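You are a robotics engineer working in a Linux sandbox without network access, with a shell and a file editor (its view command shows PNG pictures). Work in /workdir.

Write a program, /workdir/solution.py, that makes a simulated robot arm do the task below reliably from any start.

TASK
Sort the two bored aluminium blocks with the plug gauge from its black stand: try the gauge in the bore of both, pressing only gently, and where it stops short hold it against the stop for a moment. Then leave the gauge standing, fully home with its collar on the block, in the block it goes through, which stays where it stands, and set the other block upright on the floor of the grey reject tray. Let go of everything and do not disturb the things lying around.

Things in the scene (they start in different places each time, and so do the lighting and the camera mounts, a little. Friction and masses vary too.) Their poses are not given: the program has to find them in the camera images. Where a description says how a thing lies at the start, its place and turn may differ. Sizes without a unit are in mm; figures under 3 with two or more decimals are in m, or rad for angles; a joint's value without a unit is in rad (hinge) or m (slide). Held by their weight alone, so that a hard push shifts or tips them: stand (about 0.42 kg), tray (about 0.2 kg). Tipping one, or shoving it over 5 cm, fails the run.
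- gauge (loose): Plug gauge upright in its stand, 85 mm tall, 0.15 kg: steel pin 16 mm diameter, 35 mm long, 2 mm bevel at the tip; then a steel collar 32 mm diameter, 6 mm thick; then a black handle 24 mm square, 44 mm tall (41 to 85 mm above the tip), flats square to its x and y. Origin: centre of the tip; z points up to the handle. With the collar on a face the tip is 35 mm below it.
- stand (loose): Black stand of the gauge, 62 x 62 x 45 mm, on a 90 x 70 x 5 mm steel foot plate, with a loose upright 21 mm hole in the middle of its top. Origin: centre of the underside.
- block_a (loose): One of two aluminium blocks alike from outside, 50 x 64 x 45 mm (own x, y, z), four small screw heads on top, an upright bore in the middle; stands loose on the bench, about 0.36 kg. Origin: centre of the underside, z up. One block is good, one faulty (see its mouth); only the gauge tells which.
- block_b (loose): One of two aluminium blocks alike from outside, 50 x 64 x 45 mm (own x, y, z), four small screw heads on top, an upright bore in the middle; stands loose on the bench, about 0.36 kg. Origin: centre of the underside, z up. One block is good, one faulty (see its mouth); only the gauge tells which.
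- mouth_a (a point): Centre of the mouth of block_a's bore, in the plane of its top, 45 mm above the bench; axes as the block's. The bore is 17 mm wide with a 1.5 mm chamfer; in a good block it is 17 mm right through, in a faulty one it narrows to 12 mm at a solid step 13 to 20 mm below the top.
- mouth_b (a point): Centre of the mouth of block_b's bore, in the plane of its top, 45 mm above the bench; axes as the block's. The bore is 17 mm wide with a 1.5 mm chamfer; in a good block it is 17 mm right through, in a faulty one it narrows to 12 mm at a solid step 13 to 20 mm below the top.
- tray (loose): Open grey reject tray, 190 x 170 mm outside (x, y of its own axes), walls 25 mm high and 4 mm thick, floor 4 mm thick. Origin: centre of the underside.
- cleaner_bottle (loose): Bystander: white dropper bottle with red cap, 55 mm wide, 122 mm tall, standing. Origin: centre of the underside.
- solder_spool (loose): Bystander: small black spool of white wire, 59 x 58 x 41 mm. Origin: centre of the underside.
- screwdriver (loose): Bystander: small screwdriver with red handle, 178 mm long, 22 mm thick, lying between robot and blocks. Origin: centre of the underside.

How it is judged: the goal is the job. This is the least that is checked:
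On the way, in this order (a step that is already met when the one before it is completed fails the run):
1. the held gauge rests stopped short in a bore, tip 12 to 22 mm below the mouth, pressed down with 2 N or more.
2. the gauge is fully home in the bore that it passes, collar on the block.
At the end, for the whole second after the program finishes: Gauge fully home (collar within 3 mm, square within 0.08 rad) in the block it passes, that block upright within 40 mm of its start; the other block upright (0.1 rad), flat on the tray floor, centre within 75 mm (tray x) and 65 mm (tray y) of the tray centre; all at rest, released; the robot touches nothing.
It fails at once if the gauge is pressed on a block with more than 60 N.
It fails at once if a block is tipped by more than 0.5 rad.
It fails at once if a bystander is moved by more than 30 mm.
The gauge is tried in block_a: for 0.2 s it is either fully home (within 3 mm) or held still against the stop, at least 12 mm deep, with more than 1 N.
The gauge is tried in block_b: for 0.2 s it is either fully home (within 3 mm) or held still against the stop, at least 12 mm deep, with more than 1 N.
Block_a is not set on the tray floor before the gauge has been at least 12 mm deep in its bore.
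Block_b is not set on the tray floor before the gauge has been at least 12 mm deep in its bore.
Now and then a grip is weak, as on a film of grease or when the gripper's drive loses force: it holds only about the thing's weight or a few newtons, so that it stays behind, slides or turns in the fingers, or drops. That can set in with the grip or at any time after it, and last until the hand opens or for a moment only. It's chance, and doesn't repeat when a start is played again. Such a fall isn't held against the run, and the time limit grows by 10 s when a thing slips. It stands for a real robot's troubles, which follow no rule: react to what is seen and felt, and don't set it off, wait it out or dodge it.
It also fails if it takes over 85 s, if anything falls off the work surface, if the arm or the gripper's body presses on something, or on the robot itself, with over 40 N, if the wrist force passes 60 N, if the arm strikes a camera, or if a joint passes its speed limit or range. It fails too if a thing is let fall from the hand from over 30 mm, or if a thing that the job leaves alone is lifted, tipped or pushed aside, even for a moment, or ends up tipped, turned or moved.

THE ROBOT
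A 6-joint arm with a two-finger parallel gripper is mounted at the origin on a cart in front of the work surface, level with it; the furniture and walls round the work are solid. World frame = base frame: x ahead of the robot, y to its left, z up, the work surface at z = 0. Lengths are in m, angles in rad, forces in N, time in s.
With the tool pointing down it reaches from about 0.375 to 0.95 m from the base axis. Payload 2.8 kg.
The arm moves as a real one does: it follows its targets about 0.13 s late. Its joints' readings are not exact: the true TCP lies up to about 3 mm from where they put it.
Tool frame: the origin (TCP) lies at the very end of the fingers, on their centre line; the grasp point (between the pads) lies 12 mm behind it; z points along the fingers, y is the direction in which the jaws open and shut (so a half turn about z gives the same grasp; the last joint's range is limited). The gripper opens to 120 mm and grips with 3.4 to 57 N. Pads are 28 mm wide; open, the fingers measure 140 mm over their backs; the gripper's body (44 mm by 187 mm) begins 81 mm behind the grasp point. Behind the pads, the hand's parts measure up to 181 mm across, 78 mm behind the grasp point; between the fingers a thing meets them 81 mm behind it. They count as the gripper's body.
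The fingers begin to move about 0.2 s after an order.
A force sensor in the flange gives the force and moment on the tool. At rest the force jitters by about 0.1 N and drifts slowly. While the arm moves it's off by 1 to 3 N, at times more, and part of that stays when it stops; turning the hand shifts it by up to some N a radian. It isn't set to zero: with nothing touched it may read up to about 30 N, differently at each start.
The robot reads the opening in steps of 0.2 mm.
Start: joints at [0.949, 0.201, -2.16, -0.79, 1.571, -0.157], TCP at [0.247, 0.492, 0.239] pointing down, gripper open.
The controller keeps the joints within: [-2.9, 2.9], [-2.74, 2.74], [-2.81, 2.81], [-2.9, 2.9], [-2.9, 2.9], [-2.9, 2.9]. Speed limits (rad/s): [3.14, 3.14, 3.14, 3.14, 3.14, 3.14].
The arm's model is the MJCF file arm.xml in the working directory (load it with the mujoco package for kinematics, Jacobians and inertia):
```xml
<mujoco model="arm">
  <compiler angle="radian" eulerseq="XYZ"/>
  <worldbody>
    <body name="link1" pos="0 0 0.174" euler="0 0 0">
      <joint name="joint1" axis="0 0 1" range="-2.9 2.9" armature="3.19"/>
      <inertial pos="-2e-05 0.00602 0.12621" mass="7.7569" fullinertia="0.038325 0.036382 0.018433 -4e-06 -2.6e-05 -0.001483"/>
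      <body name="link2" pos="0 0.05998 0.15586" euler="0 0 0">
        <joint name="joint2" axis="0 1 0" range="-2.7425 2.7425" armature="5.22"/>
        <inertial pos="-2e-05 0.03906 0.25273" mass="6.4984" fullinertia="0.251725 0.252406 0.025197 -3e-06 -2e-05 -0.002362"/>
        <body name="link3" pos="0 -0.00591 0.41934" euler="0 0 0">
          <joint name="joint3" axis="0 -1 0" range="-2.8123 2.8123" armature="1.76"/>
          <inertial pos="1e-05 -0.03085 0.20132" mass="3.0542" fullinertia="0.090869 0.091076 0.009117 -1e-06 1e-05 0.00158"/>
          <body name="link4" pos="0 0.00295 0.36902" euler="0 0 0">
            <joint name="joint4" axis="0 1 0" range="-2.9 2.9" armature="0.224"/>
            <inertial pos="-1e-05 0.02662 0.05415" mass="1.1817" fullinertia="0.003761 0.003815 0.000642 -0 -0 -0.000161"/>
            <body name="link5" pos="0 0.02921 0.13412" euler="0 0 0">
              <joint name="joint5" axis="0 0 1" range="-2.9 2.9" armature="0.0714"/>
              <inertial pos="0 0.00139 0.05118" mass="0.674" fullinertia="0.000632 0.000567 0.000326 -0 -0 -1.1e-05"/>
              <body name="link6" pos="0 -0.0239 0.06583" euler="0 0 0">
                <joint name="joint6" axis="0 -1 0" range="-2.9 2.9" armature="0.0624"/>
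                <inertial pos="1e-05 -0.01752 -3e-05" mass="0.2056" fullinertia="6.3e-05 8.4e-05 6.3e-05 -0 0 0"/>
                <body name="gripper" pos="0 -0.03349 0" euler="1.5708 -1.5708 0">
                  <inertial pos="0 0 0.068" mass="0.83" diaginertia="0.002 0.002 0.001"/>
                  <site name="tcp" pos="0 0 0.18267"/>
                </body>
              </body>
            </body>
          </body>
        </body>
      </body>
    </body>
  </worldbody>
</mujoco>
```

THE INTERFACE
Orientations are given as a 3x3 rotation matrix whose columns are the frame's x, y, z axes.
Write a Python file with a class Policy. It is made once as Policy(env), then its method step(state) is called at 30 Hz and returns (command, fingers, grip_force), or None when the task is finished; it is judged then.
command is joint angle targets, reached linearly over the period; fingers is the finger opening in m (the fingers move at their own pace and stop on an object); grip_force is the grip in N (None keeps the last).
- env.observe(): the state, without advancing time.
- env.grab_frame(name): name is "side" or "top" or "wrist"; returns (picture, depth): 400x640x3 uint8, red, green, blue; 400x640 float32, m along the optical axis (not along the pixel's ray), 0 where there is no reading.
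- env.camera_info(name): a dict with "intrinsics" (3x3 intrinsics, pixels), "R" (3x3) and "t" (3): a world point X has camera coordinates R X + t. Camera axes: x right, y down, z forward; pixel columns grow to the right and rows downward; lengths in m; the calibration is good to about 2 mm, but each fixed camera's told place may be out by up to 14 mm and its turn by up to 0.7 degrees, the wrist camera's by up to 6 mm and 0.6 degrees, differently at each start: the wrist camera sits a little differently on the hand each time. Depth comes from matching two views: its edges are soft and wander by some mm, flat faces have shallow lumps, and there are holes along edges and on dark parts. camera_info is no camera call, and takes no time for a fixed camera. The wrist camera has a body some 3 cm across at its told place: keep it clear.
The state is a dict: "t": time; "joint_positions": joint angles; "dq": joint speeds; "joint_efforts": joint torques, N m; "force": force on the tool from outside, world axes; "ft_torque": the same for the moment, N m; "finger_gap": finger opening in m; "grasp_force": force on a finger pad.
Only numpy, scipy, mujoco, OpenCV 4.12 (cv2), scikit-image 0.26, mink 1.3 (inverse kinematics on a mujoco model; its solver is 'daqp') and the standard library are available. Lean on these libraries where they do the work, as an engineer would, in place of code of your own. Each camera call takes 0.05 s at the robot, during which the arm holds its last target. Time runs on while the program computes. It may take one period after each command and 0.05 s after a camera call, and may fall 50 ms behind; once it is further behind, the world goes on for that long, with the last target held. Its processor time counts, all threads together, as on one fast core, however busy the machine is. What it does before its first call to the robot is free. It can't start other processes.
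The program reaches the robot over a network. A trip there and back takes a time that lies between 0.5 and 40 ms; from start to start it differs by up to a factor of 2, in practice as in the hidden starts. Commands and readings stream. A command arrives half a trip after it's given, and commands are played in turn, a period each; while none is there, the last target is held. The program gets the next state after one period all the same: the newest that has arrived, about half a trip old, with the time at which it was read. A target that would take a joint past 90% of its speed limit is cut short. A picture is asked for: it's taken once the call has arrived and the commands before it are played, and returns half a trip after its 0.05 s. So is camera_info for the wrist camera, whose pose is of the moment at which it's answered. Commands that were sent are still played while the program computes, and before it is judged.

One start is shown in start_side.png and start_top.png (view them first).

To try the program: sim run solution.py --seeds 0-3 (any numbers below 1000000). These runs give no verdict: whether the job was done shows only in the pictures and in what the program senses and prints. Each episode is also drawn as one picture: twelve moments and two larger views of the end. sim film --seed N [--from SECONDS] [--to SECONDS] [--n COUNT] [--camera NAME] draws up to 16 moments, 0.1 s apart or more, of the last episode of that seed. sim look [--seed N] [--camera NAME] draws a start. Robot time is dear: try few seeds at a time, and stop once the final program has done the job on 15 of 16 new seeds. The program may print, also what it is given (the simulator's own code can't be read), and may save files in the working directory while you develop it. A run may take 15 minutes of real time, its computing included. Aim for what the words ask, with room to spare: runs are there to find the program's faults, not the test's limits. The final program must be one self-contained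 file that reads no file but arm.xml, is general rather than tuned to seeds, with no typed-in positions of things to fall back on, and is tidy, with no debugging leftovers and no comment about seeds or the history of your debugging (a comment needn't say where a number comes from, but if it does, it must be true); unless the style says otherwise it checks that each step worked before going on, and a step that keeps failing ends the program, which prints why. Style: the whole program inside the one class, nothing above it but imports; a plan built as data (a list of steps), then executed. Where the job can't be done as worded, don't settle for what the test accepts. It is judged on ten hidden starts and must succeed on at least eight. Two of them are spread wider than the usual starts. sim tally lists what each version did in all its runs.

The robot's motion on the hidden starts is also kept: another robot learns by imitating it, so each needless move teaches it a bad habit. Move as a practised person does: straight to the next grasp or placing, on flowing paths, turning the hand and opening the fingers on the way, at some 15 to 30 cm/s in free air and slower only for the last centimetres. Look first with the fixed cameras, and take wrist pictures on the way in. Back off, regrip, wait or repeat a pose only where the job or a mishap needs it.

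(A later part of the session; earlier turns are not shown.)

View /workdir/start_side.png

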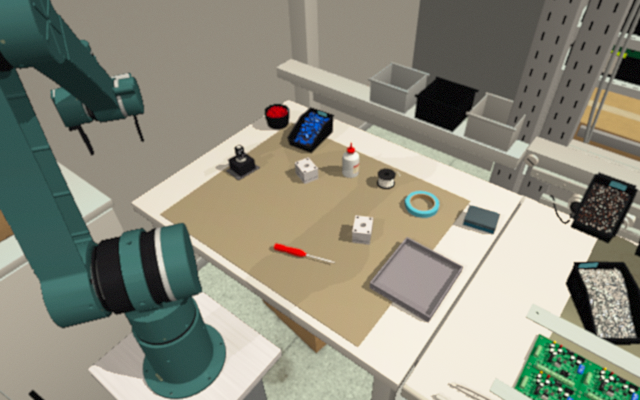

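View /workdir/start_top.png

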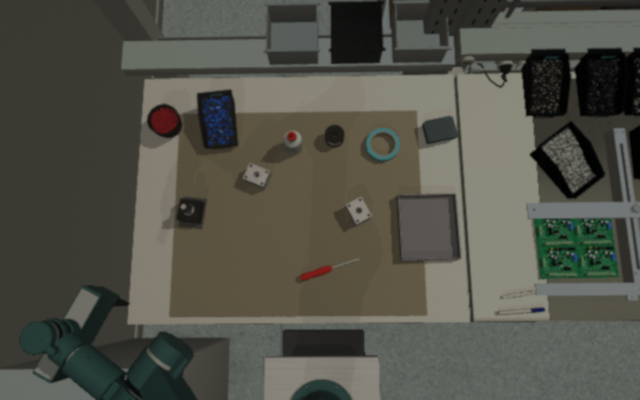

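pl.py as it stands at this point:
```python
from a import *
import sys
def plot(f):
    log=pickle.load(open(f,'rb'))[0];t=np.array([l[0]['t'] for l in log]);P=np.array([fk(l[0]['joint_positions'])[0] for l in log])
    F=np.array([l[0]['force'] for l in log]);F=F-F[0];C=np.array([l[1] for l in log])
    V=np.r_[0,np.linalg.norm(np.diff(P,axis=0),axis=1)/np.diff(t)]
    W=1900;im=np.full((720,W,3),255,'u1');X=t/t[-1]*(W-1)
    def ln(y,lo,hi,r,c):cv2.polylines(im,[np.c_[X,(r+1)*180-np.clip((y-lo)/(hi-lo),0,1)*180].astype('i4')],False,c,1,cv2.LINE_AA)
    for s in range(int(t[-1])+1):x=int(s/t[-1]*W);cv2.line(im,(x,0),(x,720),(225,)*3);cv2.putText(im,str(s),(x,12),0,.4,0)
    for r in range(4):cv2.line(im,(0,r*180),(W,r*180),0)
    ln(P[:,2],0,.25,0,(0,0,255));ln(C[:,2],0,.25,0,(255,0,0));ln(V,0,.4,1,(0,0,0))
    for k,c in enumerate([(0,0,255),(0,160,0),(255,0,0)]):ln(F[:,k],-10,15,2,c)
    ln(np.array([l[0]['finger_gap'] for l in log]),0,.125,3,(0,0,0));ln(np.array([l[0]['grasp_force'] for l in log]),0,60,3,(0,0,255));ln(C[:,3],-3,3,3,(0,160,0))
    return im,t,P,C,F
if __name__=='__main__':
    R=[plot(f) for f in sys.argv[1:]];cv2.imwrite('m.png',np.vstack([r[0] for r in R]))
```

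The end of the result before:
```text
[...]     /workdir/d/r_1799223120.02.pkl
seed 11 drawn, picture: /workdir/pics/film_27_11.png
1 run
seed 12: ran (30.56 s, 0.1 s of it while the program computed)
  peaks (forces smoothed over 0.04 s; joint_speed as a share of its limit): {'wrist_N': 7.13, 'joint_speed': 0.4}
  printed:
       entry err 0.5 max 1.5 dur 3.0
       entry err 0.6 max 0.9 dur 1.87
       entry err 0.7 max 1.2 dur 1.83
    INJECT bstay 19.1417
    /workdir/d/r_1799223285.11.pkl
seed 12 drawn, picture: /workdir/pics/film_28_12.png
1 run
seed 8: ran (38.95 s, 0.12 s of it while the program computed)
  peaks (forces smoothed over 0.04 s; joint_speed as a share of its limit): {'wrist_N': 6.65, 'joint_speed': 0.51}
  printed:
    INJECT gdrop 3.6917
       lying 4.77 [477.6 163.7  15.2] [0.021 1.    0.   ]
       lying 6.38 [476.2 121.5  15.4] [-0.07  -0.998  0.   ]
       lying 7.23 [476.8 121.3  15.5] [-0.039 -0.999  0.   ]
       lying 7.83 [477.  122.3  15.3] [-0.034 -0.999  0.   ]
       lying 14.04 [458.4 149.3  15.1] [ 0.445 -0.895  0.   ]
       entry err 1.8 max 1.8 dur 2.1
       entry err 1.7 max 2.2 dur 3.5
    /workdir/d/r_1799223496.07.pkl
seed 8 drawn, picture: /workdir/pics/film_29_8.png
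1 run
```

```bash
cd /workdir; python - <<'E'
import cv2,numpy as np
I=[cv2.imread(f'pics/film_{n}.png')[675:] for n in('26_10','27_11','28_12','29_8')]
cv2.imwrite('m.png',cv2.resize(np.vstack([np.hstack(I[:2]),np.hstack(I[2:])]),None,fx=.8,fy=.8,interpolation=cv2.INTER_AREA))
E
python pl.py $(ls d/r_*|sed -n '1p;3p'); mv m.png m2.png;python - <<'E'
import cv2,numpy as np
I=[cv2.imread(f'pics/film_{n}.png')[675:] for n in('26_10','27_11','28_12','29_8')]
cv2.imwrite('m.png',cv2.resize(np.vstack([np.hstack(I[:2]),np.hstack(I[2:])]),None,fx=.8,fy=.8,interpolation=cv2.INTER_AREA))
E
```

View /workdir/m.png

View /workdir/m2.png

```bash
cd /workdir; cat solution.py
```

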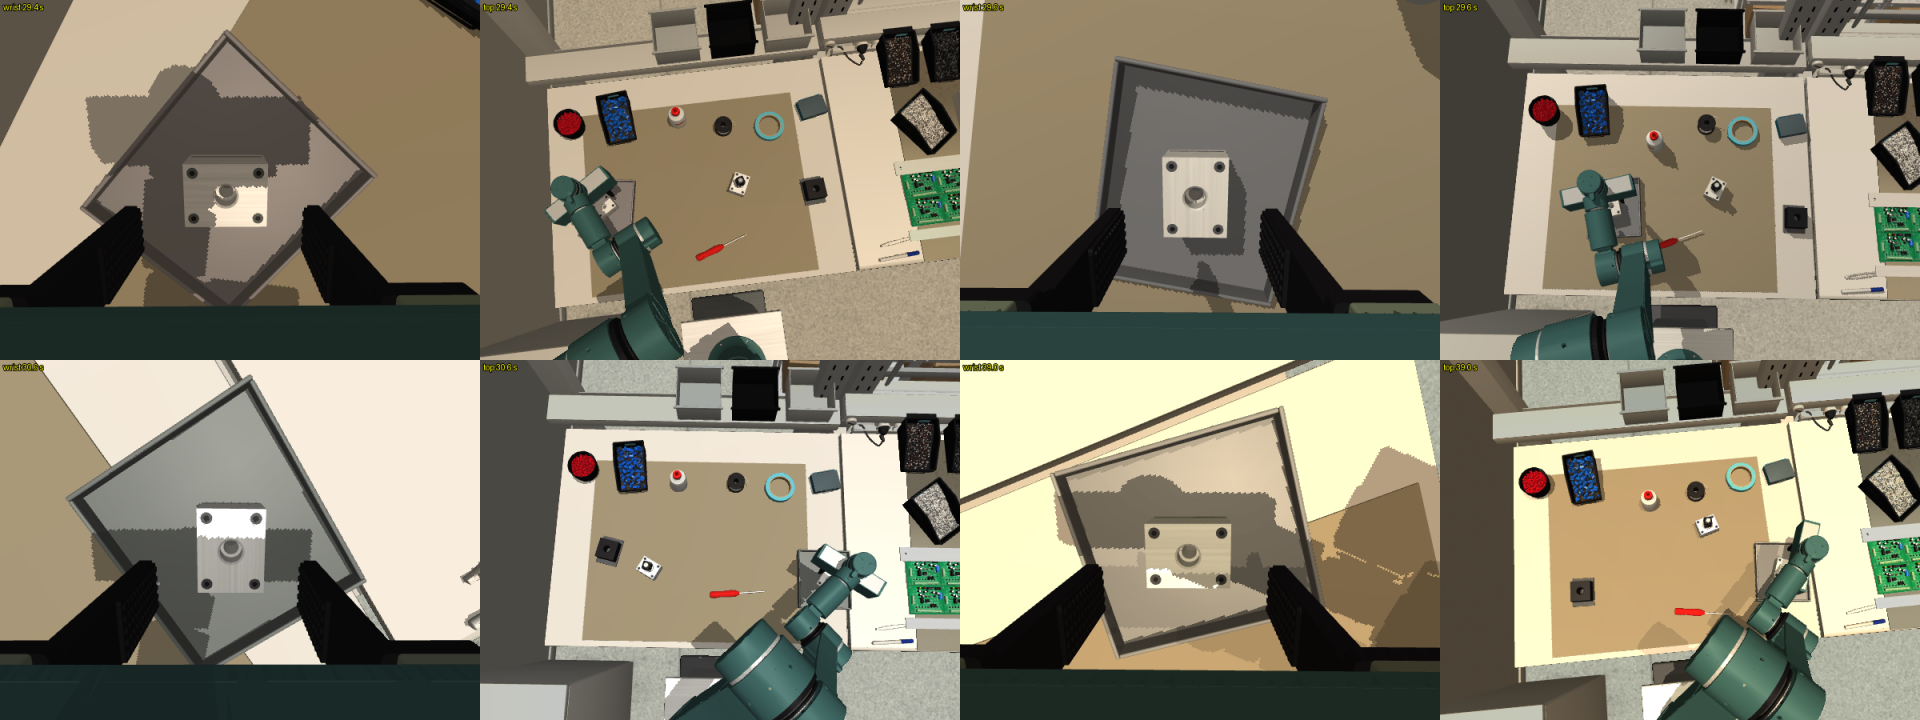

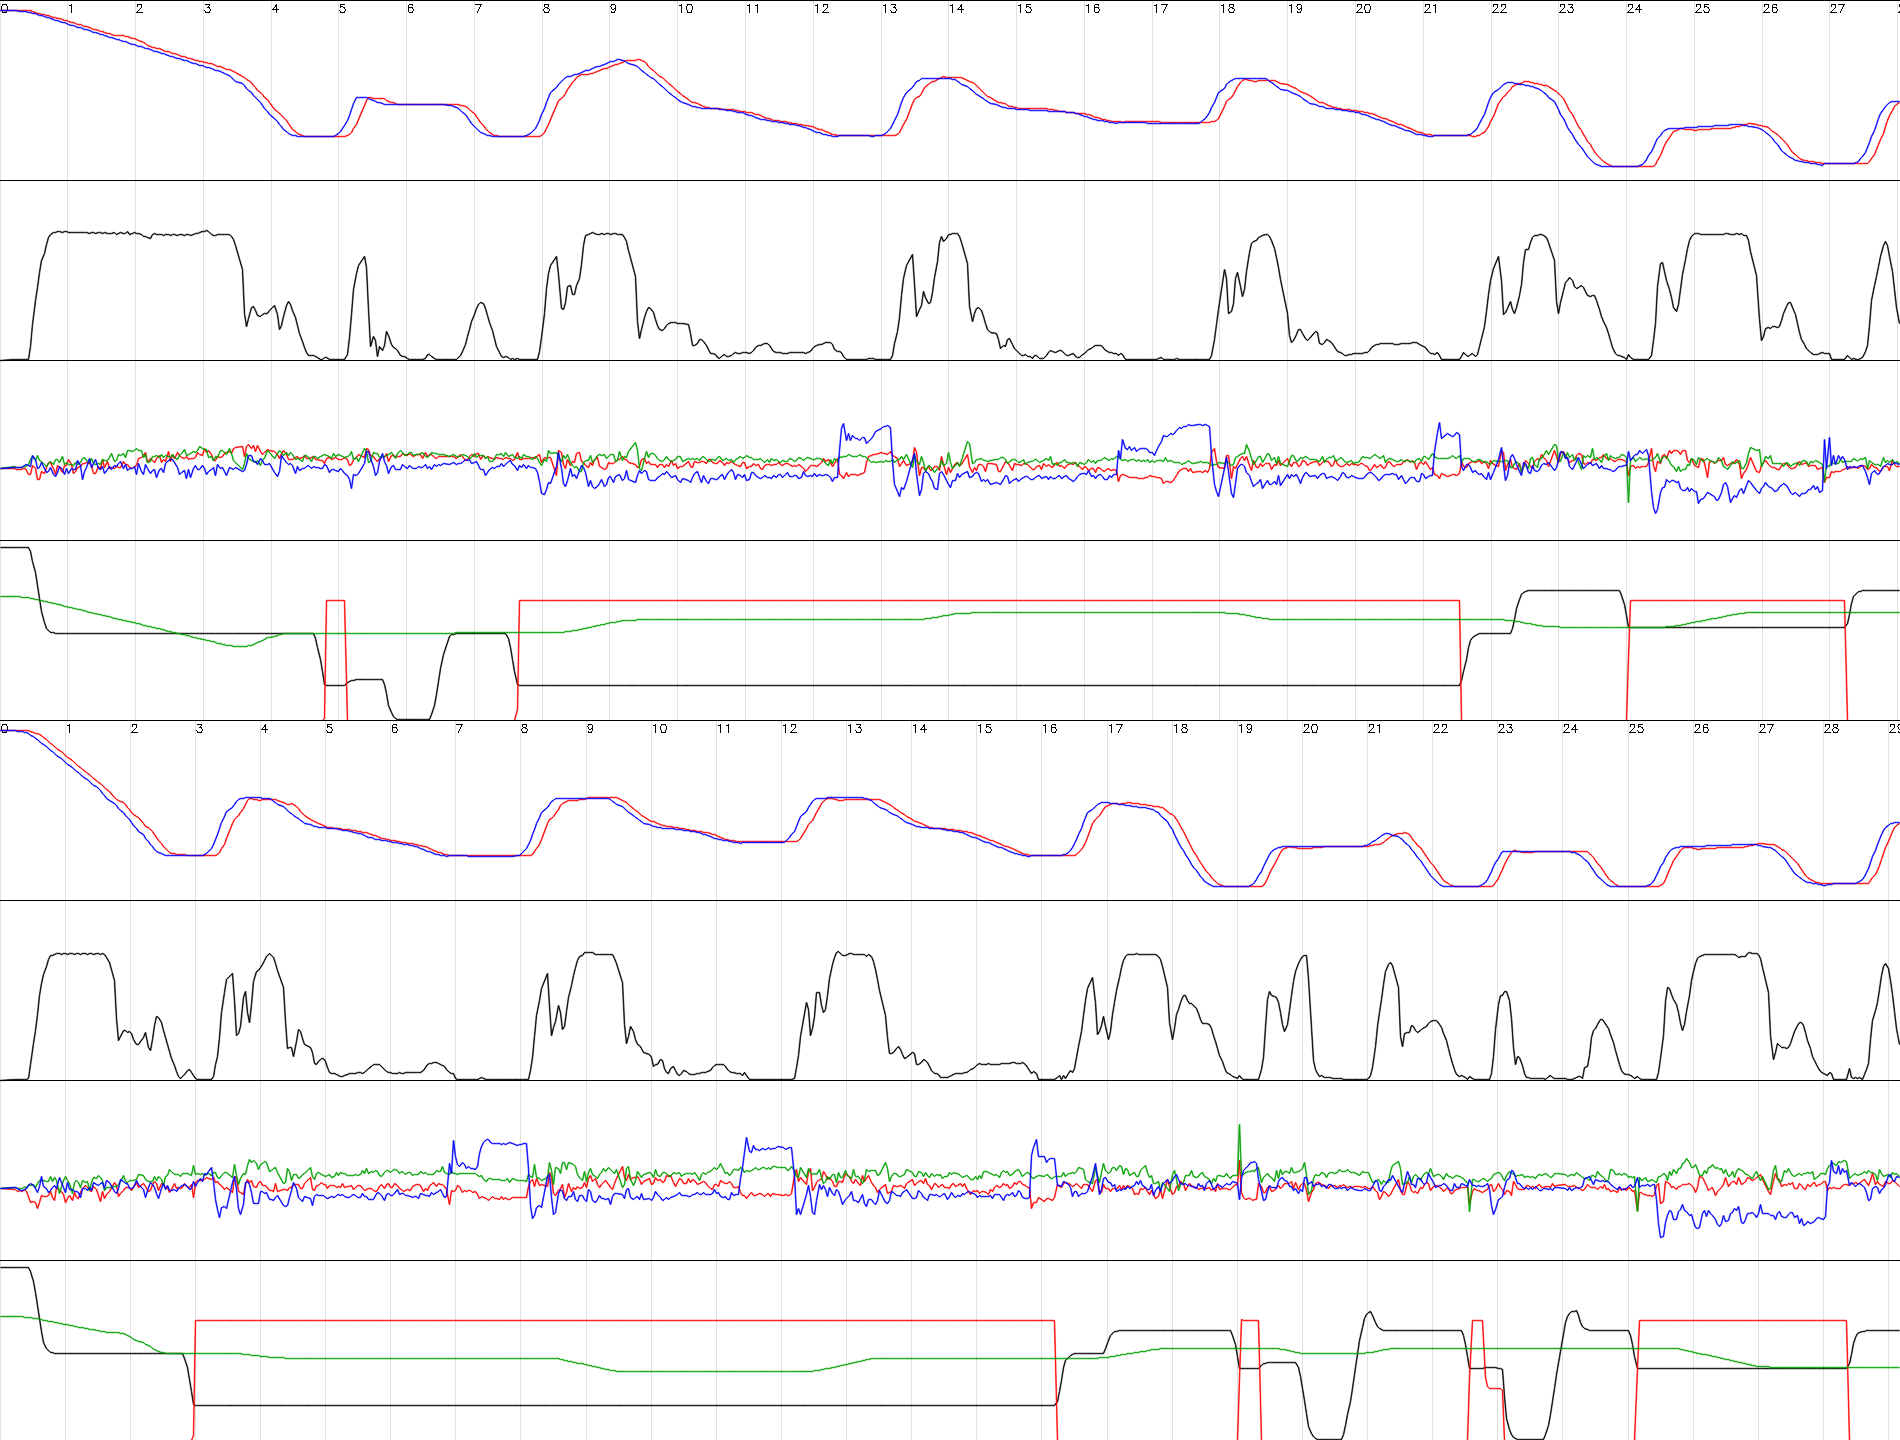

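```text
from types import SimpleNamespace

import cv2
import mink
import mujoco
import numpy as np
from scipy import ndimage
from scipy.optimize import least_squares
from scipy.spatial.transform import Rotation


class Policy:
    """Sorts two bored blocks with a plug gauge.

    The top camera gives the layout, the wrist camera refines each target on the way in, and
    every set-down ends on a felt contact. A hand pose is (x, y, z, yaw, pitch, roll), pitch
    being the turn about the jaw axis. Steps are generators of commands; they raise RuntimeError
    when their check fails.
    """

    DT = 1 / 30
    UP = np.array([0.0, 0.0, 1.0])

    GAUGE_LENGTH = 0.0858                      # tip to the face of the light cap on the handle
    PIN_LENGTH, HANDLE_WIDTH, CAP_RADIUS = 0.035, 0.024, 0.007
    BLOCK_SIZE, BLOCK_HEIGHT, MOUTH_RADIUS = (0.050, 0.064), 0.045, 0.0095
    TRAY_RIM, TRAY_FLOOR, TRAY_WALL = (0.186, 0.166), 0.004, 0.025

    SPEED, TURN_RATE, RAMP = 0.28, 1.3, 0.4    # free-air cruise (m/s, rad/s), time to reach it
    INNER_REACH = 0.42
    GAUGE_BITE, BLOCK_BITE = 0.034, 0.027      # fingertips below the top of the thing gripped
    GAUGE_OPENING, GRIP = 0.060, 40.0
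    SLANT = np.pi / 4                          # from this pitch a quarter turn rights a lying gauge
    ON_HANDLE, ON_COLLAR = (0.020, 0.024), (0.047, 0.032)    # lying grips: distance from cap, width
    TOUCH, PRESS, BUMP = 3.0, 7.0, 12.0        # N: contact felt, gentle press, collision

    TRIES = 4
    REMEDIES = {                               # steps that go before a failed step's next try
        "take_gauge": ["find_gauge"],
        "try_bore": ["find_gauge", "take_gauge"],
        "seat_gauge": ["find_gauge", "take_gauge"],
        "leave_gauge": ["find_gauge", "take_gauge", "seat_gauge"],
        "take_block": ["find_block"],
        "place_block": ["find_block", "take_block"],
        "leave_block": ["find_block", "take_block", "place_block"],
    }

    def __init__(self, env):
        cv2.setNumThreads(1)
        self.env = env
        self.model = mujoco.MjModel.from_xml_path("arm.xml")
        self.data = mujoco.MjData(self.model)
        self.arm = mink.Configuration(self.model)
        self.tcp_task = mink.FrameTask("tcp", "site", position_cost=1.0, orientation_cost=0.5)
        self.limits = [mink.ConfigurationLimit(self.model)]
        self.rng = np.random.default_rng(0)

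        self.state = env.observe()
        self.arm.update(self.state["joint_positions"])
        p, R = self.hand()
        self.goal = np.r_[p, Rotation.from_matrix(R).as_euler("ZYX")[:2], 0.0]
        self.pose, self.strokes = self.goal.copy(), []
        self.opening = self.state["finger_gap"]
        self.held, self.held_width, self.stand_off = None, 0.0, 0.0
        self.script = self.execute(self.make_plan())

    def step(self, state):
        self.state = state
        return next(self.script, None)

    # ------------------------------------------------------------------ plan

    @staticmethod
    def make_plan():
        return [("survey",), ("take_gauge",), ("try_bore", 0), ("try_bore", 1), ("seat_gauge",),
                ("leave_gauge",), ("take_block",), ("place_block",), ("leave_block",)]

    def execute(self, plan):
        failures = {}
        while plan:
            name, *args = step = plan.pop(0)
            self.stand_off = 0.03 * failures.get(step, 0)    # a retry looks from higher up
            try:
                yield from getattr(self, name)(*args)
            except RuntimeError as mishap:
                self.halt()
                failures[step] = failures.get(step, 0) + 1
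                print(f"{self.state['t']:.1f} s, {name}: {mishap}")
                if failures[step] >= self.TRIES:
                    print(f"Giving up: {name} failed {self.TRIES} times.")
                    return
                plan[:0] = [(remedy,) for remedy in ["settle"] + self.REMEDIES.get(name, [])] + [step]
        print(f"{self.state['t']:.1f} s: the gauge is home in the good block, the other is in the tray.")

    # ------------------------------------------------------------------ steps

    def survey(self):
        """Find gauge, blocks, tray and obstacles from above, and calibrate the wrist camera."""
        picture, depth = self.env.grab_frame("top")
        info = self.env.camera_info("top")
        points = self.pixel_rays(info) @ info["R"] * depth[..., None] - info["t"] @ info["R"]
        x, y, z = np.moveaxis(points, -1, 0)
        area = (depth > 0) & (x > 0.28) & (x < 1.0) & (abs(y) < 0.55)
        bench = area & (abs(z) < 0.035)
        origin, normal = self.fit_plane(points[bench], self.UP, 0.005)
        z[:] = (points - origin) @ normal
        grey = picture.mean(axis=2)
        grey /= np.median(grey[bench])

        labels, _ = ndimage.label(area & (z > 0.028))
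        gauges, blocks = [], []
        for label, box in enumerate(ndimage.find_objects(labels), 1):
            inside = labels[box] == label
            if inside.sum() < 120:
                continue
            blob, shade = points[box][inside], np.median(grey[box][inside])
            centre, size, _ = cv2.minAreaRect(blob[:, :2].astype(np.float32))
            peak = np.percentile(blob[:, 2], 97)
            if shade < 0.8 and 0.07 < peak < 0.12 and max(size) < 0.11:
                gauges.append((abs(peak - 0.092), blob[blob[:, 2] > peak - 0.015].mean(axis=0)[:2]))
            elif shade > 1.0 and 0.038 < peak < 0.062 and 0.05 < max(size) < 0.095:
                misfit = np.abs(np.sort(size) - self.BLOCK_SIZE).sum()
                blocks.append((misfit, np.array(centre)))
        if not gauges or len(blocks) < 2:
            raise RuntimeError(f"the top camera shows {len(gauges)} gauges and {len(blocks)} blocks")

        self.stand = min(gauges, key=lambda g: g[0])[1]
        places = [b[1] for b in sorted(blocks, key=lambda b: b[0])[:2]]
        places.sort(key=lambda xy: np.linalg.norm(xy - self.stand))
        self.gauge = SimpleNamespace(top=np.r_[self.stand, 0.095], up=self.UP, yaw=None,
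                                     surveyed=self.stand, home=None)
        self.blocks = [SimpleNamespace(top=np.r_[xy, self.BLOCK_HEIGHT], up=self.UP, yaw=None,
                                       surveyed=xy, passes=None) for xy in places]
        self.tray = self.locate_tray(points[area])
        self.survey_error = np.zeros(2)

        robot = ndimage.binary_dilation((z > 0.15) & (np.linalg.norm(points - self.goal[:3], axis=2) < 0.3),
                                        iterations=6)
        clutter = points[area & (z > 0.015) & ~robot][::3]
        for xy in (self.stand, *places):
            clutter = clutter[np.linalg.norm(clutter[:, :2] - xy, axis=1) > 0.055]
        self.clutter = clutter * [1, 1, 1.2]    # the soft depth edges round off peaks
        self.calibrate_wrist()
        yield from self.tick()

    def take_gauge(self):
        """Grip the gauge by its handle, standing or lying."""
        if self.held == "gauge":
            return
        gauge = self.gauge
        gauge.home, self.opening = None, self.GAUGE_OPENING
        if gauge.up[2] < 0.7:
            grasp = self.lying_grasp(gauge.top, gauge.up)
            if self.stand_off or self.awkwardness(grasp, 0.04, self.obstacles(gauge)) > 2:
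                yield from self.shift_lying_gauge()
            yield from self.reach_lying_gauge(self.SLANT, *self.ON_HANDLE)
        else:
            yield from self.reach_standing_gauge()
        yield from self.close_on("gauge", self.HANDLE_WIDTH)
        self.record_hold(gauge, *self.hand())
        gauge.top_in_hand[1] = 0.0    # the jaws centre it
        gauge.gripped_at = gauge.top_in_hand.copy()

    def try_bore(self, index):
        """Press the gauge gently into a bore and measure how deep it goes."""
        block, gauge = self.blocks[index], self.gauge
        gauge.home = None
        if not self.over(block.top[:2]) or self.tip()[2] > block.top[2]:
            yield from self.withdraw_gauge(block)
            yield from self.aim_gauge(block)
        stops = [(self.PIN_LENGTH - 0.001, np.inf)]
        if not block.passes:
            stops.append((0.012, 0.021))
        dwell, firm = (0.0, self.TOUCH) if block.passes else (0.4, 4.5)
        for _ in range(3):
            mouth = self.goal[2] - (self.tip(commanded=True)[2] - block.top[2])
            steady = yield from self.press(mouth, stops, self.PIN_LENGTH + 0.015, dwell, firm)
            view = self.look(level_at=block.top)
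            self.see_held_gauge(view)
            depth = self.depth_in(block, view)
            print(f"{self.state['t']:.1f} s: the gauge goes {depth * 1000:.1f} mm into block {index}")
            if depth > 0.010:
                break
            if self.slanted(self.goal):
                self.rise(0.02)
                yield from self.aim_slanted_gauge(block)
                continue
            self.see_block(view, block)
            self.move(self.above_mouth(block, 0.004, self.goal[3]))
            yield from self.finish()
        else:
            raise RuntimeError("the gauge keeps catching at the mouth")

        block.top[:2] = (gauge.top - (self.GAUGE_LENGTH - depth) * gauge.up)[:2]
        if depth > self.PIN_LENGTH - 0.003:
            block.passes, gauge.home = True, block
        elif not steady:
            yield from self.let_go(self.GAUGE_OPENING)
            raise RuntimeError("the gauge did not hold still against the stop")
        elif depth > 0.024 or block.passes:
            self.rise(depth + 0.02)
            yield from self.finish()
            raise RuntimeError("the gauge jammed in the bore")
        else:
            block.passes = False

    def seat_gauge(self):
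        """Bring the gauge home in the block that it passes, unless it is there already."""
        if self.blocks[0].passes == self.blocks[1].passes:
            for index in (1, 0):
                self.blocks[index].passes = None
                yield from self.try_bore(index)
            if self.blocks[0].passes == self.blocks[1].passes:
                raise RuntimeError("both blocks gauge alike")
        index = 0 if self.blocks[0].passes else 1
        self.good, self.faulty = self.blocks[index], self.blocks[1 - index]
        if self.gauge.home is not self.good:
            yield from self.try_bore(index)

    def leave_gauge(self):
        """Release the gauge and see, while rising, that it stands home."""
        gauge = self.gauge
        yield from self.let_go(self.GAUGE_OPENING)
        self.rise(gauge.top[2] + 0.04 - self.goal[2])
        yield from self.run_until(lambda: self.pose[2] > gauge.top[2] + 0.015)
        view = self.look(level_at=self.good.top)
        gauge.top, gauge.up = self.see_cap(view, gauge.top, 0.03, self.UP)
        gap = self.PIN_LENGTH - self.depth_in(self.good, view)
        if gap > 0.003 or gauge.up[2] < np.cos(0.08):
            raise RuntimeError(f"the gauge stands {gap * 1000:.1f} mm short of home, or askew")

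    def take_block(self):
        """Grip the faulty block across whichever sides leave the hand room."""
        block = self.faulty
        if self.held == "block" or self.in_tray(block):
            return
        obstacles = self.obstacles(block)
        options = []
        for quarter in range(4):
            grasp = self.grasp_pose(block, self.BLOCK_BITE, self.unwound(block.yaw + quarter * np.pi / 2, block.top))
            width = self.BLOCK_SIZE[1 - quarter % 2]
            cost = self.awkwardness(grasp, width + 0.026, obstacles) + self.turn_needed(grasp)
            options.append((cost, grasp[3], width))
        _, yaw, width = min(options)
        self.opening = width + 0.026
        yield from self.travel(self.grasp_pose(block, -0.035 - self.stand_off, yaw), 0.0, 0.06, obstacles)
        self.see_block(self.look(level_at=block.top), block)
        yaw = self.nearest_turn(block.yaw, yaw, np.pi / 2)
        yield from self.descend(self.grasp_pose(block, self.BLOCK_BITE, yaw))
        yield from self.close_on("block", width)
        self.record_hold(block, *self.hand())

    def place_block(self):
        """Carry the faulty block to the middle of the tray and lower it until it stands."""
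        block = self.faulty
        if self.held != "block":
            return
        obstacles = self.obstacles(block)
        hang = self.BLOCK_HEIGHT - self.BLOCK_BITE
        centre = self.tray.centre + self.survey_error
        hover = np.r_[centre, self.TRAY_WALL + 0.015 + hang, self.natural_yaw(centre), 0, 0]
        yield from self.travel(hover, hang, 0.06, obstacles)

        view = self.look()
        self.see_block(view, block, near=view.p + view.R @ block.top_in_hand, reach=0.035)
        self.record_hold(block, view.p, view.R)
        floor, _ = self.fit_plane(self.patch(view, np.r_[centre, self.TRAY_FLOOR], 0.07, 0.012), self.UP)
        pose = self.pose_for(block, np.r_[centre, floor[2] + self.BLOCK_HEIGHT], hover[3])
        datum = pose[2]
        pose[:3] = *centre, datum + 0.005
        yield from self.descend(pose, lead=0.003)
        if not (yield from self.press(datum, [(-0.003, np.inf)], 0.02)):
            yield from self.let_go(self.held_width + 0.026)
            raise RuntimeError("the tray floor was not felt")
        block.top = np.r_[centre, floor[2] + self.BLOCK_HEIGHT]

    def leave_block(self):
        """Release the block, rise clear and see that it stands in the tray."""
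        block = self.faulty
        if self.held == "block":
            yield from self.let_go(self.held_width + 0.026)
            self.rise(block.top[2] + 0.06 - self.goal[2])
            yield from self.finish()
            self.see_block(self.look(), block)
        if not self.in_tray(block):
            raise RuntimeError("the block does not stand flat in the tray")

    def settle(self):
        """After a mishap: let things come to rest, and the fingers tell whether they are empty."""
        try:
            yield from self.wait(0.4)
        except RuntimeError as mishap:
            print(f"{self.state['t']:.1f} s: {mishap}")

    def find_gauge(self):
        if self.held != "gauge":
            yield from self.search(self.gauge, self.GAUGE_OPENING, "gauge", lambda view: [
                (self.see_standing_gauge, 0.25), (self.see_lying_gauge, 0.25)])

    def find_block(self):
        if self.held != "block":
            yield from self.search(self.faulty, 0.09, "faulty block", lambda view: [
                (self.see_block, self.faulty, near) for near in self.block_sized_tops(view)])

    # ------------------------------------------------------------------ parts of steps

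    def reach_standing_gauge(self):
        gauge = self.gauge
        if not self.over(gauge.top[:2], self.goal, 0.012) or self.slanted(self.goal):
            yaw = self.natural_yaw(gauge.top[:2])
            yield from self.travel(self.grasp_pose(gauge, -0.03 - self.stand_off, yaw), 0.0, 0.05, self.obstacles())
            self.see_standing_gauge(self.look(), 0.05)
< truncated lines 313-724 >
...oughly along `guess`, as (point, normal)."""
        if len(points) < 40:
            raise RuntimeError("too few depth readings on a face")
        points = points[::len(points) // 1000 + 1].astype(float)
        a, b, c = points[self.rng.integers(len(points), size=(3, 120))]
        normals = np.cross(b - a, c - a)
        normals /= np.linalg.norm(normals, axis=1, keepdims=True) + 1e-12
        close = abs(points @ normals.T - (a * normals).sum(axis=1)) < tolerance
        inliers = close[:, np.argmax(close.sum(axis=0) * (abs(normals @ guess) > 0.75))]
        for _ in range(3):
            if inliers.sum() < 10:
                raise RuntimeError("no flat face where one was expected")
            origin = points[inliers].mean(axis=0)
            normal = np.linalg.svd(points[inliers] - origin, full_matrices=False)[2][2]
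            inliers = abs((points - origin) @ normal) < tolerance
        return origin, normal * np.sign(normal @ guess)

    def locate_tray(self, points):
        """Match the tray's rim, at every turn, against a height map of the bench."""
        cell, corner, shape = 0.004, np.array([0.2, -0.64]), (220, 320)
        cells = tuple(((points[:, :2] - corner) / cell).astype(int).T)
        total, count = np.zeros(shape, np.float32), np.zeros(shape, np.float32)
        np.add.at(total, cells, points[:, 2])
        np.add.at(count, cells, 1)
        heights = cv2.GaussianBlur(total, (0, 0), 0.8) / (cv2.GaussianBlur(count, (0, 0), 0.8) + 1e-6)
        heights[ndimage.binary_dilation(heights > 0.028, iterations=3)] = 0
        heights = np.clip(heights, -0.004, 0.012)
        u, v = np.mgrid[-38:39, -38:39] * cell
        matches = []
        for yaw in np.arange(0, np.pi, np.pi / 30):
            outside = np.maximum(abs(u * np.cos(yaw) + v * np.sin(yaw)) - self.TRAY_RIM[0] / 2,
                                 abs(v * np.cos(yaw) - u * np.sin(yaw)) - self.TRAY_RIM[1] / 2)
            rim, beside = abs(outside) < 0.005, abs(abs(outside) - 0.016) < 0.005
            score = cv2.filter2D(heights, -1, (rim / rim.sum() - beside / beside.sum()).astype(np.float32))
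            matches.append((score.max(), yaw, np.unravel_index(score.argmax(), shape)))
        score, yaw, where = max(matches)
        if score < 0.002:
            raise RuntimeError("the top camera shows no tray")
        return SimpleNamespace(centre=corner + (np.array(where) + 0.5) * cell, yaw=yaw)

    def correct_survey(self, error):
        """Shift what only the top camera has seen by that camera's measured error."""
        self.survey_error = error
        for block in self.blocks:
            if block.yaw is None:
                block.top[:2] = block.surveyed + error

    def calibrate_wrist(self):
        """Place the wrist camera on the hand from its view of pads, gripper body and bench."""
        info = self.env.camera_info("wrist")
        p, R = self.hand(self.env.observe()["joint_positions"])
        _, depth = self.env.grab_frame("wrist")
        self.intrinsics, self.camera_axes = info["intrinsics"], R.T @ info["R"].T
        self.rays = (self.pixel_rays(info) @ self.camera_axes.T).astype(np.float32)
        self.camera = (-info["t"] @ info["R"] - p) @ R
        seen = self.rays[depth > 0] * depth[depth > 0, None] + self.camera
        x, y, z = seen.T
        pads = (z > -0.03) & (z < -0.008) & (abs(x) < 0.02) & (abs(abs(y) - self.opening / 2) < 0.015)
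        body = (z > -0.13) & (z < -0.1) & (abs(y) < 0.03)
        if min((pads & (y < 0)).sum(), (pads & (y > 0)).sum(), body.sum()) < 50:
            raise RuntimeError("the wrist camera does not show the fingers")
        middle = (np.percentile(y[pads & (y < 0)], 75) + np.percentile(y[pads & (y > 0)], 25)) / 2
        world = seen[::20] @ R.T + p
        origin, normal = self.fit_plane(world[abs(world[:, 2]) < 0.015], self.UP)
        heights = (world - origin) @ normal
        origin += normal * np.percentile(heights[abs(heights) < 0.005], 90)    # the top of the mat
        self.camera -= [np.median(x[body]) - 0.021, middle, (p - origin) @ normal - p[2]]

    def look(self, level_at=None):
        """A wrist picture as world points, optionally levelled on the bench round a place."""
        before = self.env.observe()
        picture, depth = self.env.grab_frame("wrist")
        self.state = after = self.env.observe()
        share = max(1 - 0.047 / max(after["t"] - before["t"], 0.047), 0)
        p, R = self.hand(before["joint_positions"] + share * (after["joint_positions"] - before["joint_positions"]))
        view = SimpleNamespace(p=p, R=R, turn=R, depth=depth, grey=cv2.cvtColor(picture, cv2.COLOR_RGB2GRAY))
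        if level_at is not None:
            _, normal = self.fit_plane(self.patch(view, np.r_[level_at[:2], 0], 0.11, 0.012, 4), self.UP)
            if normal[2] > np.cos(0.025):
                view.turn = Rotation.from_rotvec(np.cross(normal, self.UP)).as_matrix() @ R
        return view

    def window(self, view, centre, radius, stride=1):
        """World points (nan without a reading) and greys of the pixels that cover a ball."""
        x, y, z = ((centre - view.p) @ view.turn - self.camera) @ self.camera_axes
        u, v, _ = self.intrinsics @ [x / z, y / z, 1]
        half = 1.15 * self.intrinsics[0, 0] * radius / max(z, 0.05)
        rows, columns = (slice(max(int(c - half), 0), max(int(c + half), 0), stride) for c in (v, u))
        depth = view.depth[rows, columns]
        if depth.size == 0:
            raise RuntimeError("the place looked for is out of the wrist camera's view")
        points = self.rays[rows, columns] * np.where(depth > 0, depth, np.nan)[..., None] + self.camera
        return points @ view.turn.T + view.p, view.grey[rows, columns]

    def patch(self, view, centre, radius, thickness, stride=2):
        """The points within a flat, level disc."""
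        points = self.window(view, centre, radius, stride)[0].reshape(-1, 3)
        offsets = points - centre
        return points[(np.hypot(offsets[:, 0], offsets[:, 1]) < radius) & (abs(offsets[:, 2]) < thickness)]

    def fit_face(self, view, origin, normal, size, hole):
        """Fit a rectangle, with a central hole if any, to the partly hidden face at `origin`.

        Returns its centre, its yaw and the share of pixels that disagree.
        """
        half, eye = np.array(size) / 2, view.p + view.turn @ self.camera
        points = self.window(view, origin, np.hypot(*half) + 0.02, 2 if hole else 1)[0].reshape(-1, 3)
        height = (points - origin) @ normal
        points, height = points[height < 0.002], height[height < 0.002]
        eye_height = (eye - origin) @ normal
        frame = Rotation.align_vectors(normal, self.UP)[0].as_matrix()[:, :2]
        flat = (eye + (points - eye) * (eye_height / (eye_height - height))[:, None] - origin) @ frame
        near = np.linalg.norm(flat, axis=1) < np.hypot(*half) + 0.016
        thin = near.sum() // 2500 + 1
        flat, on_face = flat[near][::thin], height[near][::thin] > -0.002
        if on_face.sum() < 60 or cv2.contourArea(cv2.convexHull(np.float32(flat[on_face]))) < 0.2 * np.prod(size):
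            raise RuntimeError("too little of a face is in view")

        def misfit(fit, softness):
            x, y = (flat - fit[:2]).T
            a, b = x * np.cos(fit[2]) + y * np.sin(fit[2]), y * np.cos(fit[2]) - x * np.sin(fit[2])
            outside = np.maximum(abs(a) - half[0], abs(b) - half[1]) + 0.0008
            if hole:
                outside = np.maximum(outside, hole - np.hypot(a, b))
            return 0.5 - 0.5 * np.tanh(outside / softness) - on_face

        starts = [[x, y, yaw] for x in (-0.008, 0, 0.008) for y in (-0.008, 0, 0.008)
                  for yaw in np.arange(0, np.pi, np.pi / 10)]
        fit = min(starts, key=lambda start: np.square(misfit(start, 0.003)).sum())
        for softness in (0.003, 0.001):
            result = least_squares(misfit, fit, args=(softness,), x_scale=[0.01, 0.01, 0.3], max_nfev=8)
            fit = result.x
        return origin + frame @ fit[:2], fit[2], (abs(result.fun) > 0.5).sum() / on_face.sum()

    def see_block(self, view, block, near=None, reach=0.055):
        points = self.patch(view, block.top if near is None else near, reach, 0.022)
        origin, normal = self.fit_plane(points, self.UP)
        top, yaw, doubt = self.fit_face(view, origin, normal, self.BLOCK_SIZE, self.MOUTH_RADIUS)
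        if doubt > 0.2:
            raise RuntimeError("the face in view does not fit a block's top")
        block.top, block.up, block.yaw = top, normal, yaw

    def see_cap(self, view, near, radius, guess):
        """Find the light disc on the end of the black handle: its centre and the gauge's axis."""
        points, grey = self.window(view, near, radius + self.HANDLE_WIDTH / 2)
        close = np.linalg.norm(points - near, axis=2) < radius + self.HANDLE_WIDTH
        usable = cv2.morphologyEx(close.astype(np.uint8), cv2.MORPH_CLOSE, np.ones((5, 5), np.uint8))
        found = []
        for level in (45, 65, 90, 125):
            count, labels, stats, _ = cv2.connectedComponentsWithStats(usable * (grey > level))
            for label in np.flatnonzero((stats[:, 4] > 90) & (stats[:, 4] < 3000))[:30]:
                left, upper, width, height, _ = stats[label]
                box = np.s_[upper:upper + height, left:left + width]
                disc = points[box][(labels[box] == label) & close[box]]
                if len(disc) < 60:
                    continue
                spread = np.sqrt(abs(np.linalg.eigvalsh(np.cov(disc.T)))) * 2
                found.append((np.abs(spread - [0, self.CAP_RADIUS, self.CAP_RADIUS]).sum(), disc.mean(axis=0)))
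        for misfit, centre in sorted(found, key=lambda f: f[0]):
            distance = np.linalg.norm(points - centre, axis=2)
            ring = (distance > 0.0085) & (distance < 0.0105)
            if misfit < 0.004 and ring.sum() > 20 and np.median(grey[ring]) < 0.6 * np.median(grey[distance < 0.006]):
                return centre, self.handle_axis(points[distance < 0.011] - centre, guess)
        raise RuntimeError("the gauge's handle is not where it was expected")

    def handle_axis(self, offsets, guess):
        """The normal of the handle's end, allowing for the step up to the cap in its middle."""
        frame = Rotation.align_vectors(self.fit_plane(offsets, guess, 0.0015)[1], self.UP)[0]
        x, y, z = frame.inv().apply(offsets).T
        rim = np.hypot(x, y) - self.CAP_RADIUS
        clean = (abs(rim) > 0.0007) & (abs(z) < 0.0025)
        terms = np.c_[x, y, np.ones_like(x), rim < 0]
        slope_x, slope_y, _, _ = np.linalg.lstsq(terms[clean], z[clean], rcond=None)[0]
        normal = frame.apply([-slope_x, -slope_y, 1])
        return normal / np.linalg.norm(normal)

    def see_standing_gauge(self, view, radius):
        top, up = self.see_cap(view, self.gauge.top, radius, self.UP)
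        if up[2] < 0.7:
            raise RuntimeError("the gauge does not stand")
        _, yaw, _ = self.fit_face(view, top, up, (self.HANDLE_WIDTH, self.HANDLE_WIDTH), 0)
        self.gauge.top, self.gauge.up, self.gauge.yaw = top, up, yaw

    def see_held_gauge(self, view):
        gauge = self.gauge
        gauge.top, gauge.up = self.see_cap(view, view.p + view.R @ gauge.top_in_hand, 0.035,
                                           view.R @ gauge.up_in_hand)
        earlier = gauge.up_in_hand
        self.record_hold(gauge, view.p, view.R)
        if np.linalg.norm(gauge.up_in_hand - earlier) < 0.015:    # no more than noise: average
            gauge.up_in_hand = (earlier + gauge.up_in_hand) / 2

    def depth_in(self, block, view):
        """How far the gauge's tip is below a block's top, both being read from the same view."""
        face = self.patch(view, block.top, 0.04, 0.004)
        if len(face) < 40:
            raise RuntimeError("the block is not under the gauge")
        return np.median(face[:, 2]) - (self.gauge.top - self.GAUGE_LENGTH * self.gauge.up)[2]

    def see_lying_gauge(self, view, radius):
        """Find the dark handle lying on the bench, and the end that the pin sticks out of."""
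        place = np.r_[self.gauge.top[:2], 0.015]
        points, grey = self.window(view, place, radius + 0.04)
        keep = (np.linalg.norm(points[..., :2] - place[:2], axis=2) < radius + 0.04) & (points[..., 2] < 0.06)
        points, grey = points[keep], grey[keep]
        bench = self.fit_plane(points[abs(points[:, 2]) < 0.012], self.UP)[0][2]
        height, cell = points[:, 2] - bench, 0.002
        cells = ((points[:, :2] - points[:, :2].min(axis=0)) / cell).astype(int)
        tall, dark = np.zeros((2, *cells.max(axis=0) + 1), bool)
        tall[tuple(cells[height > 0.041].T)] = True
        is_dark = (height > 0.016) & (grey < 0.5 * np.median(grey))
        dark[tuple(cells[is_dark].T)] = True
        tall = ndimage.binary_dilation(ndimage.binary_closing(tall), iterations=2)
        dark = ndimage.binary_closing(dark) & ~tall
        is_steel = (height > 0.008) & ~is_dark & ~tall[tuple(cells.T)]
        labels, count = ndimage.label(ndimage.binary_opening(dark, np.ones((4, 4))))
        found = []
        for label in range(1, count + 1):
            handle = points[is_dark & (labels[tuple(cells.T)] == label)]
            if len(handle) < 60:
                continue
            centre, size, angle = cv2.minAreaRect(handle[:, :2].astype(np.float32))
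            angle = np.radians(angle + 90 * (size[1] > size[0]))
            axis = np.array([np.cos(angle), np.sin(angle)])
            along, across = (points[:, :2] - centre) @ axis, (points[:, :2] - centre) @ [-axis[1], axis[0]]
            pin = is_steel & (abs(across) < 0.006)
            ahead, behind = ((pin & (abs(along - end) < 0.018)).sum() for end in (0.04, -0.04))
            misfit = np.abs(np.sort(size) - [self.HANDLE_WIDTH, 0.044]).sum()
            if misfit < 0.02 and max(ahead, behind) > 20:
                up = np.r_[-axis * np.sign(ahead - behind), 0.0]
                found.append((misfit, np.r_[centre, np.percentile(handle[:, 2], 70) - self.HANDLE_WIDTH / 2], up))
        if not found:
            raise RuntimeError("no gauge lies in view")
        _, middle, self.gauge.up = min(found, key=lambda f: f[0])
        self.gauge.top, self.gauge.bench = middle + 0.022 * self.gauge.up, bench

    def block_sized_tops(self, view):
        """Centres of the light things of a block's height, other than the good one, nearest first."""
        points, grey = self.window(view, self.faulty.top, 0.3, 2)
        labels, count = ndimage.label((abs(points[..., 2] - 0.052) < 0.02) & (grey > 55))
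        blobs = (points[labels == label] for label in range(1, count + 1))
        tops = [np.median(blob, axis=0) for blob in blobs if len(blob) > 150]
        return sorted((top for top in tops if not self.over(self.good.top[:2], top, 0.035)),
                      key=lambda top: np.linalg.norm(top - self.faulty.top))
```

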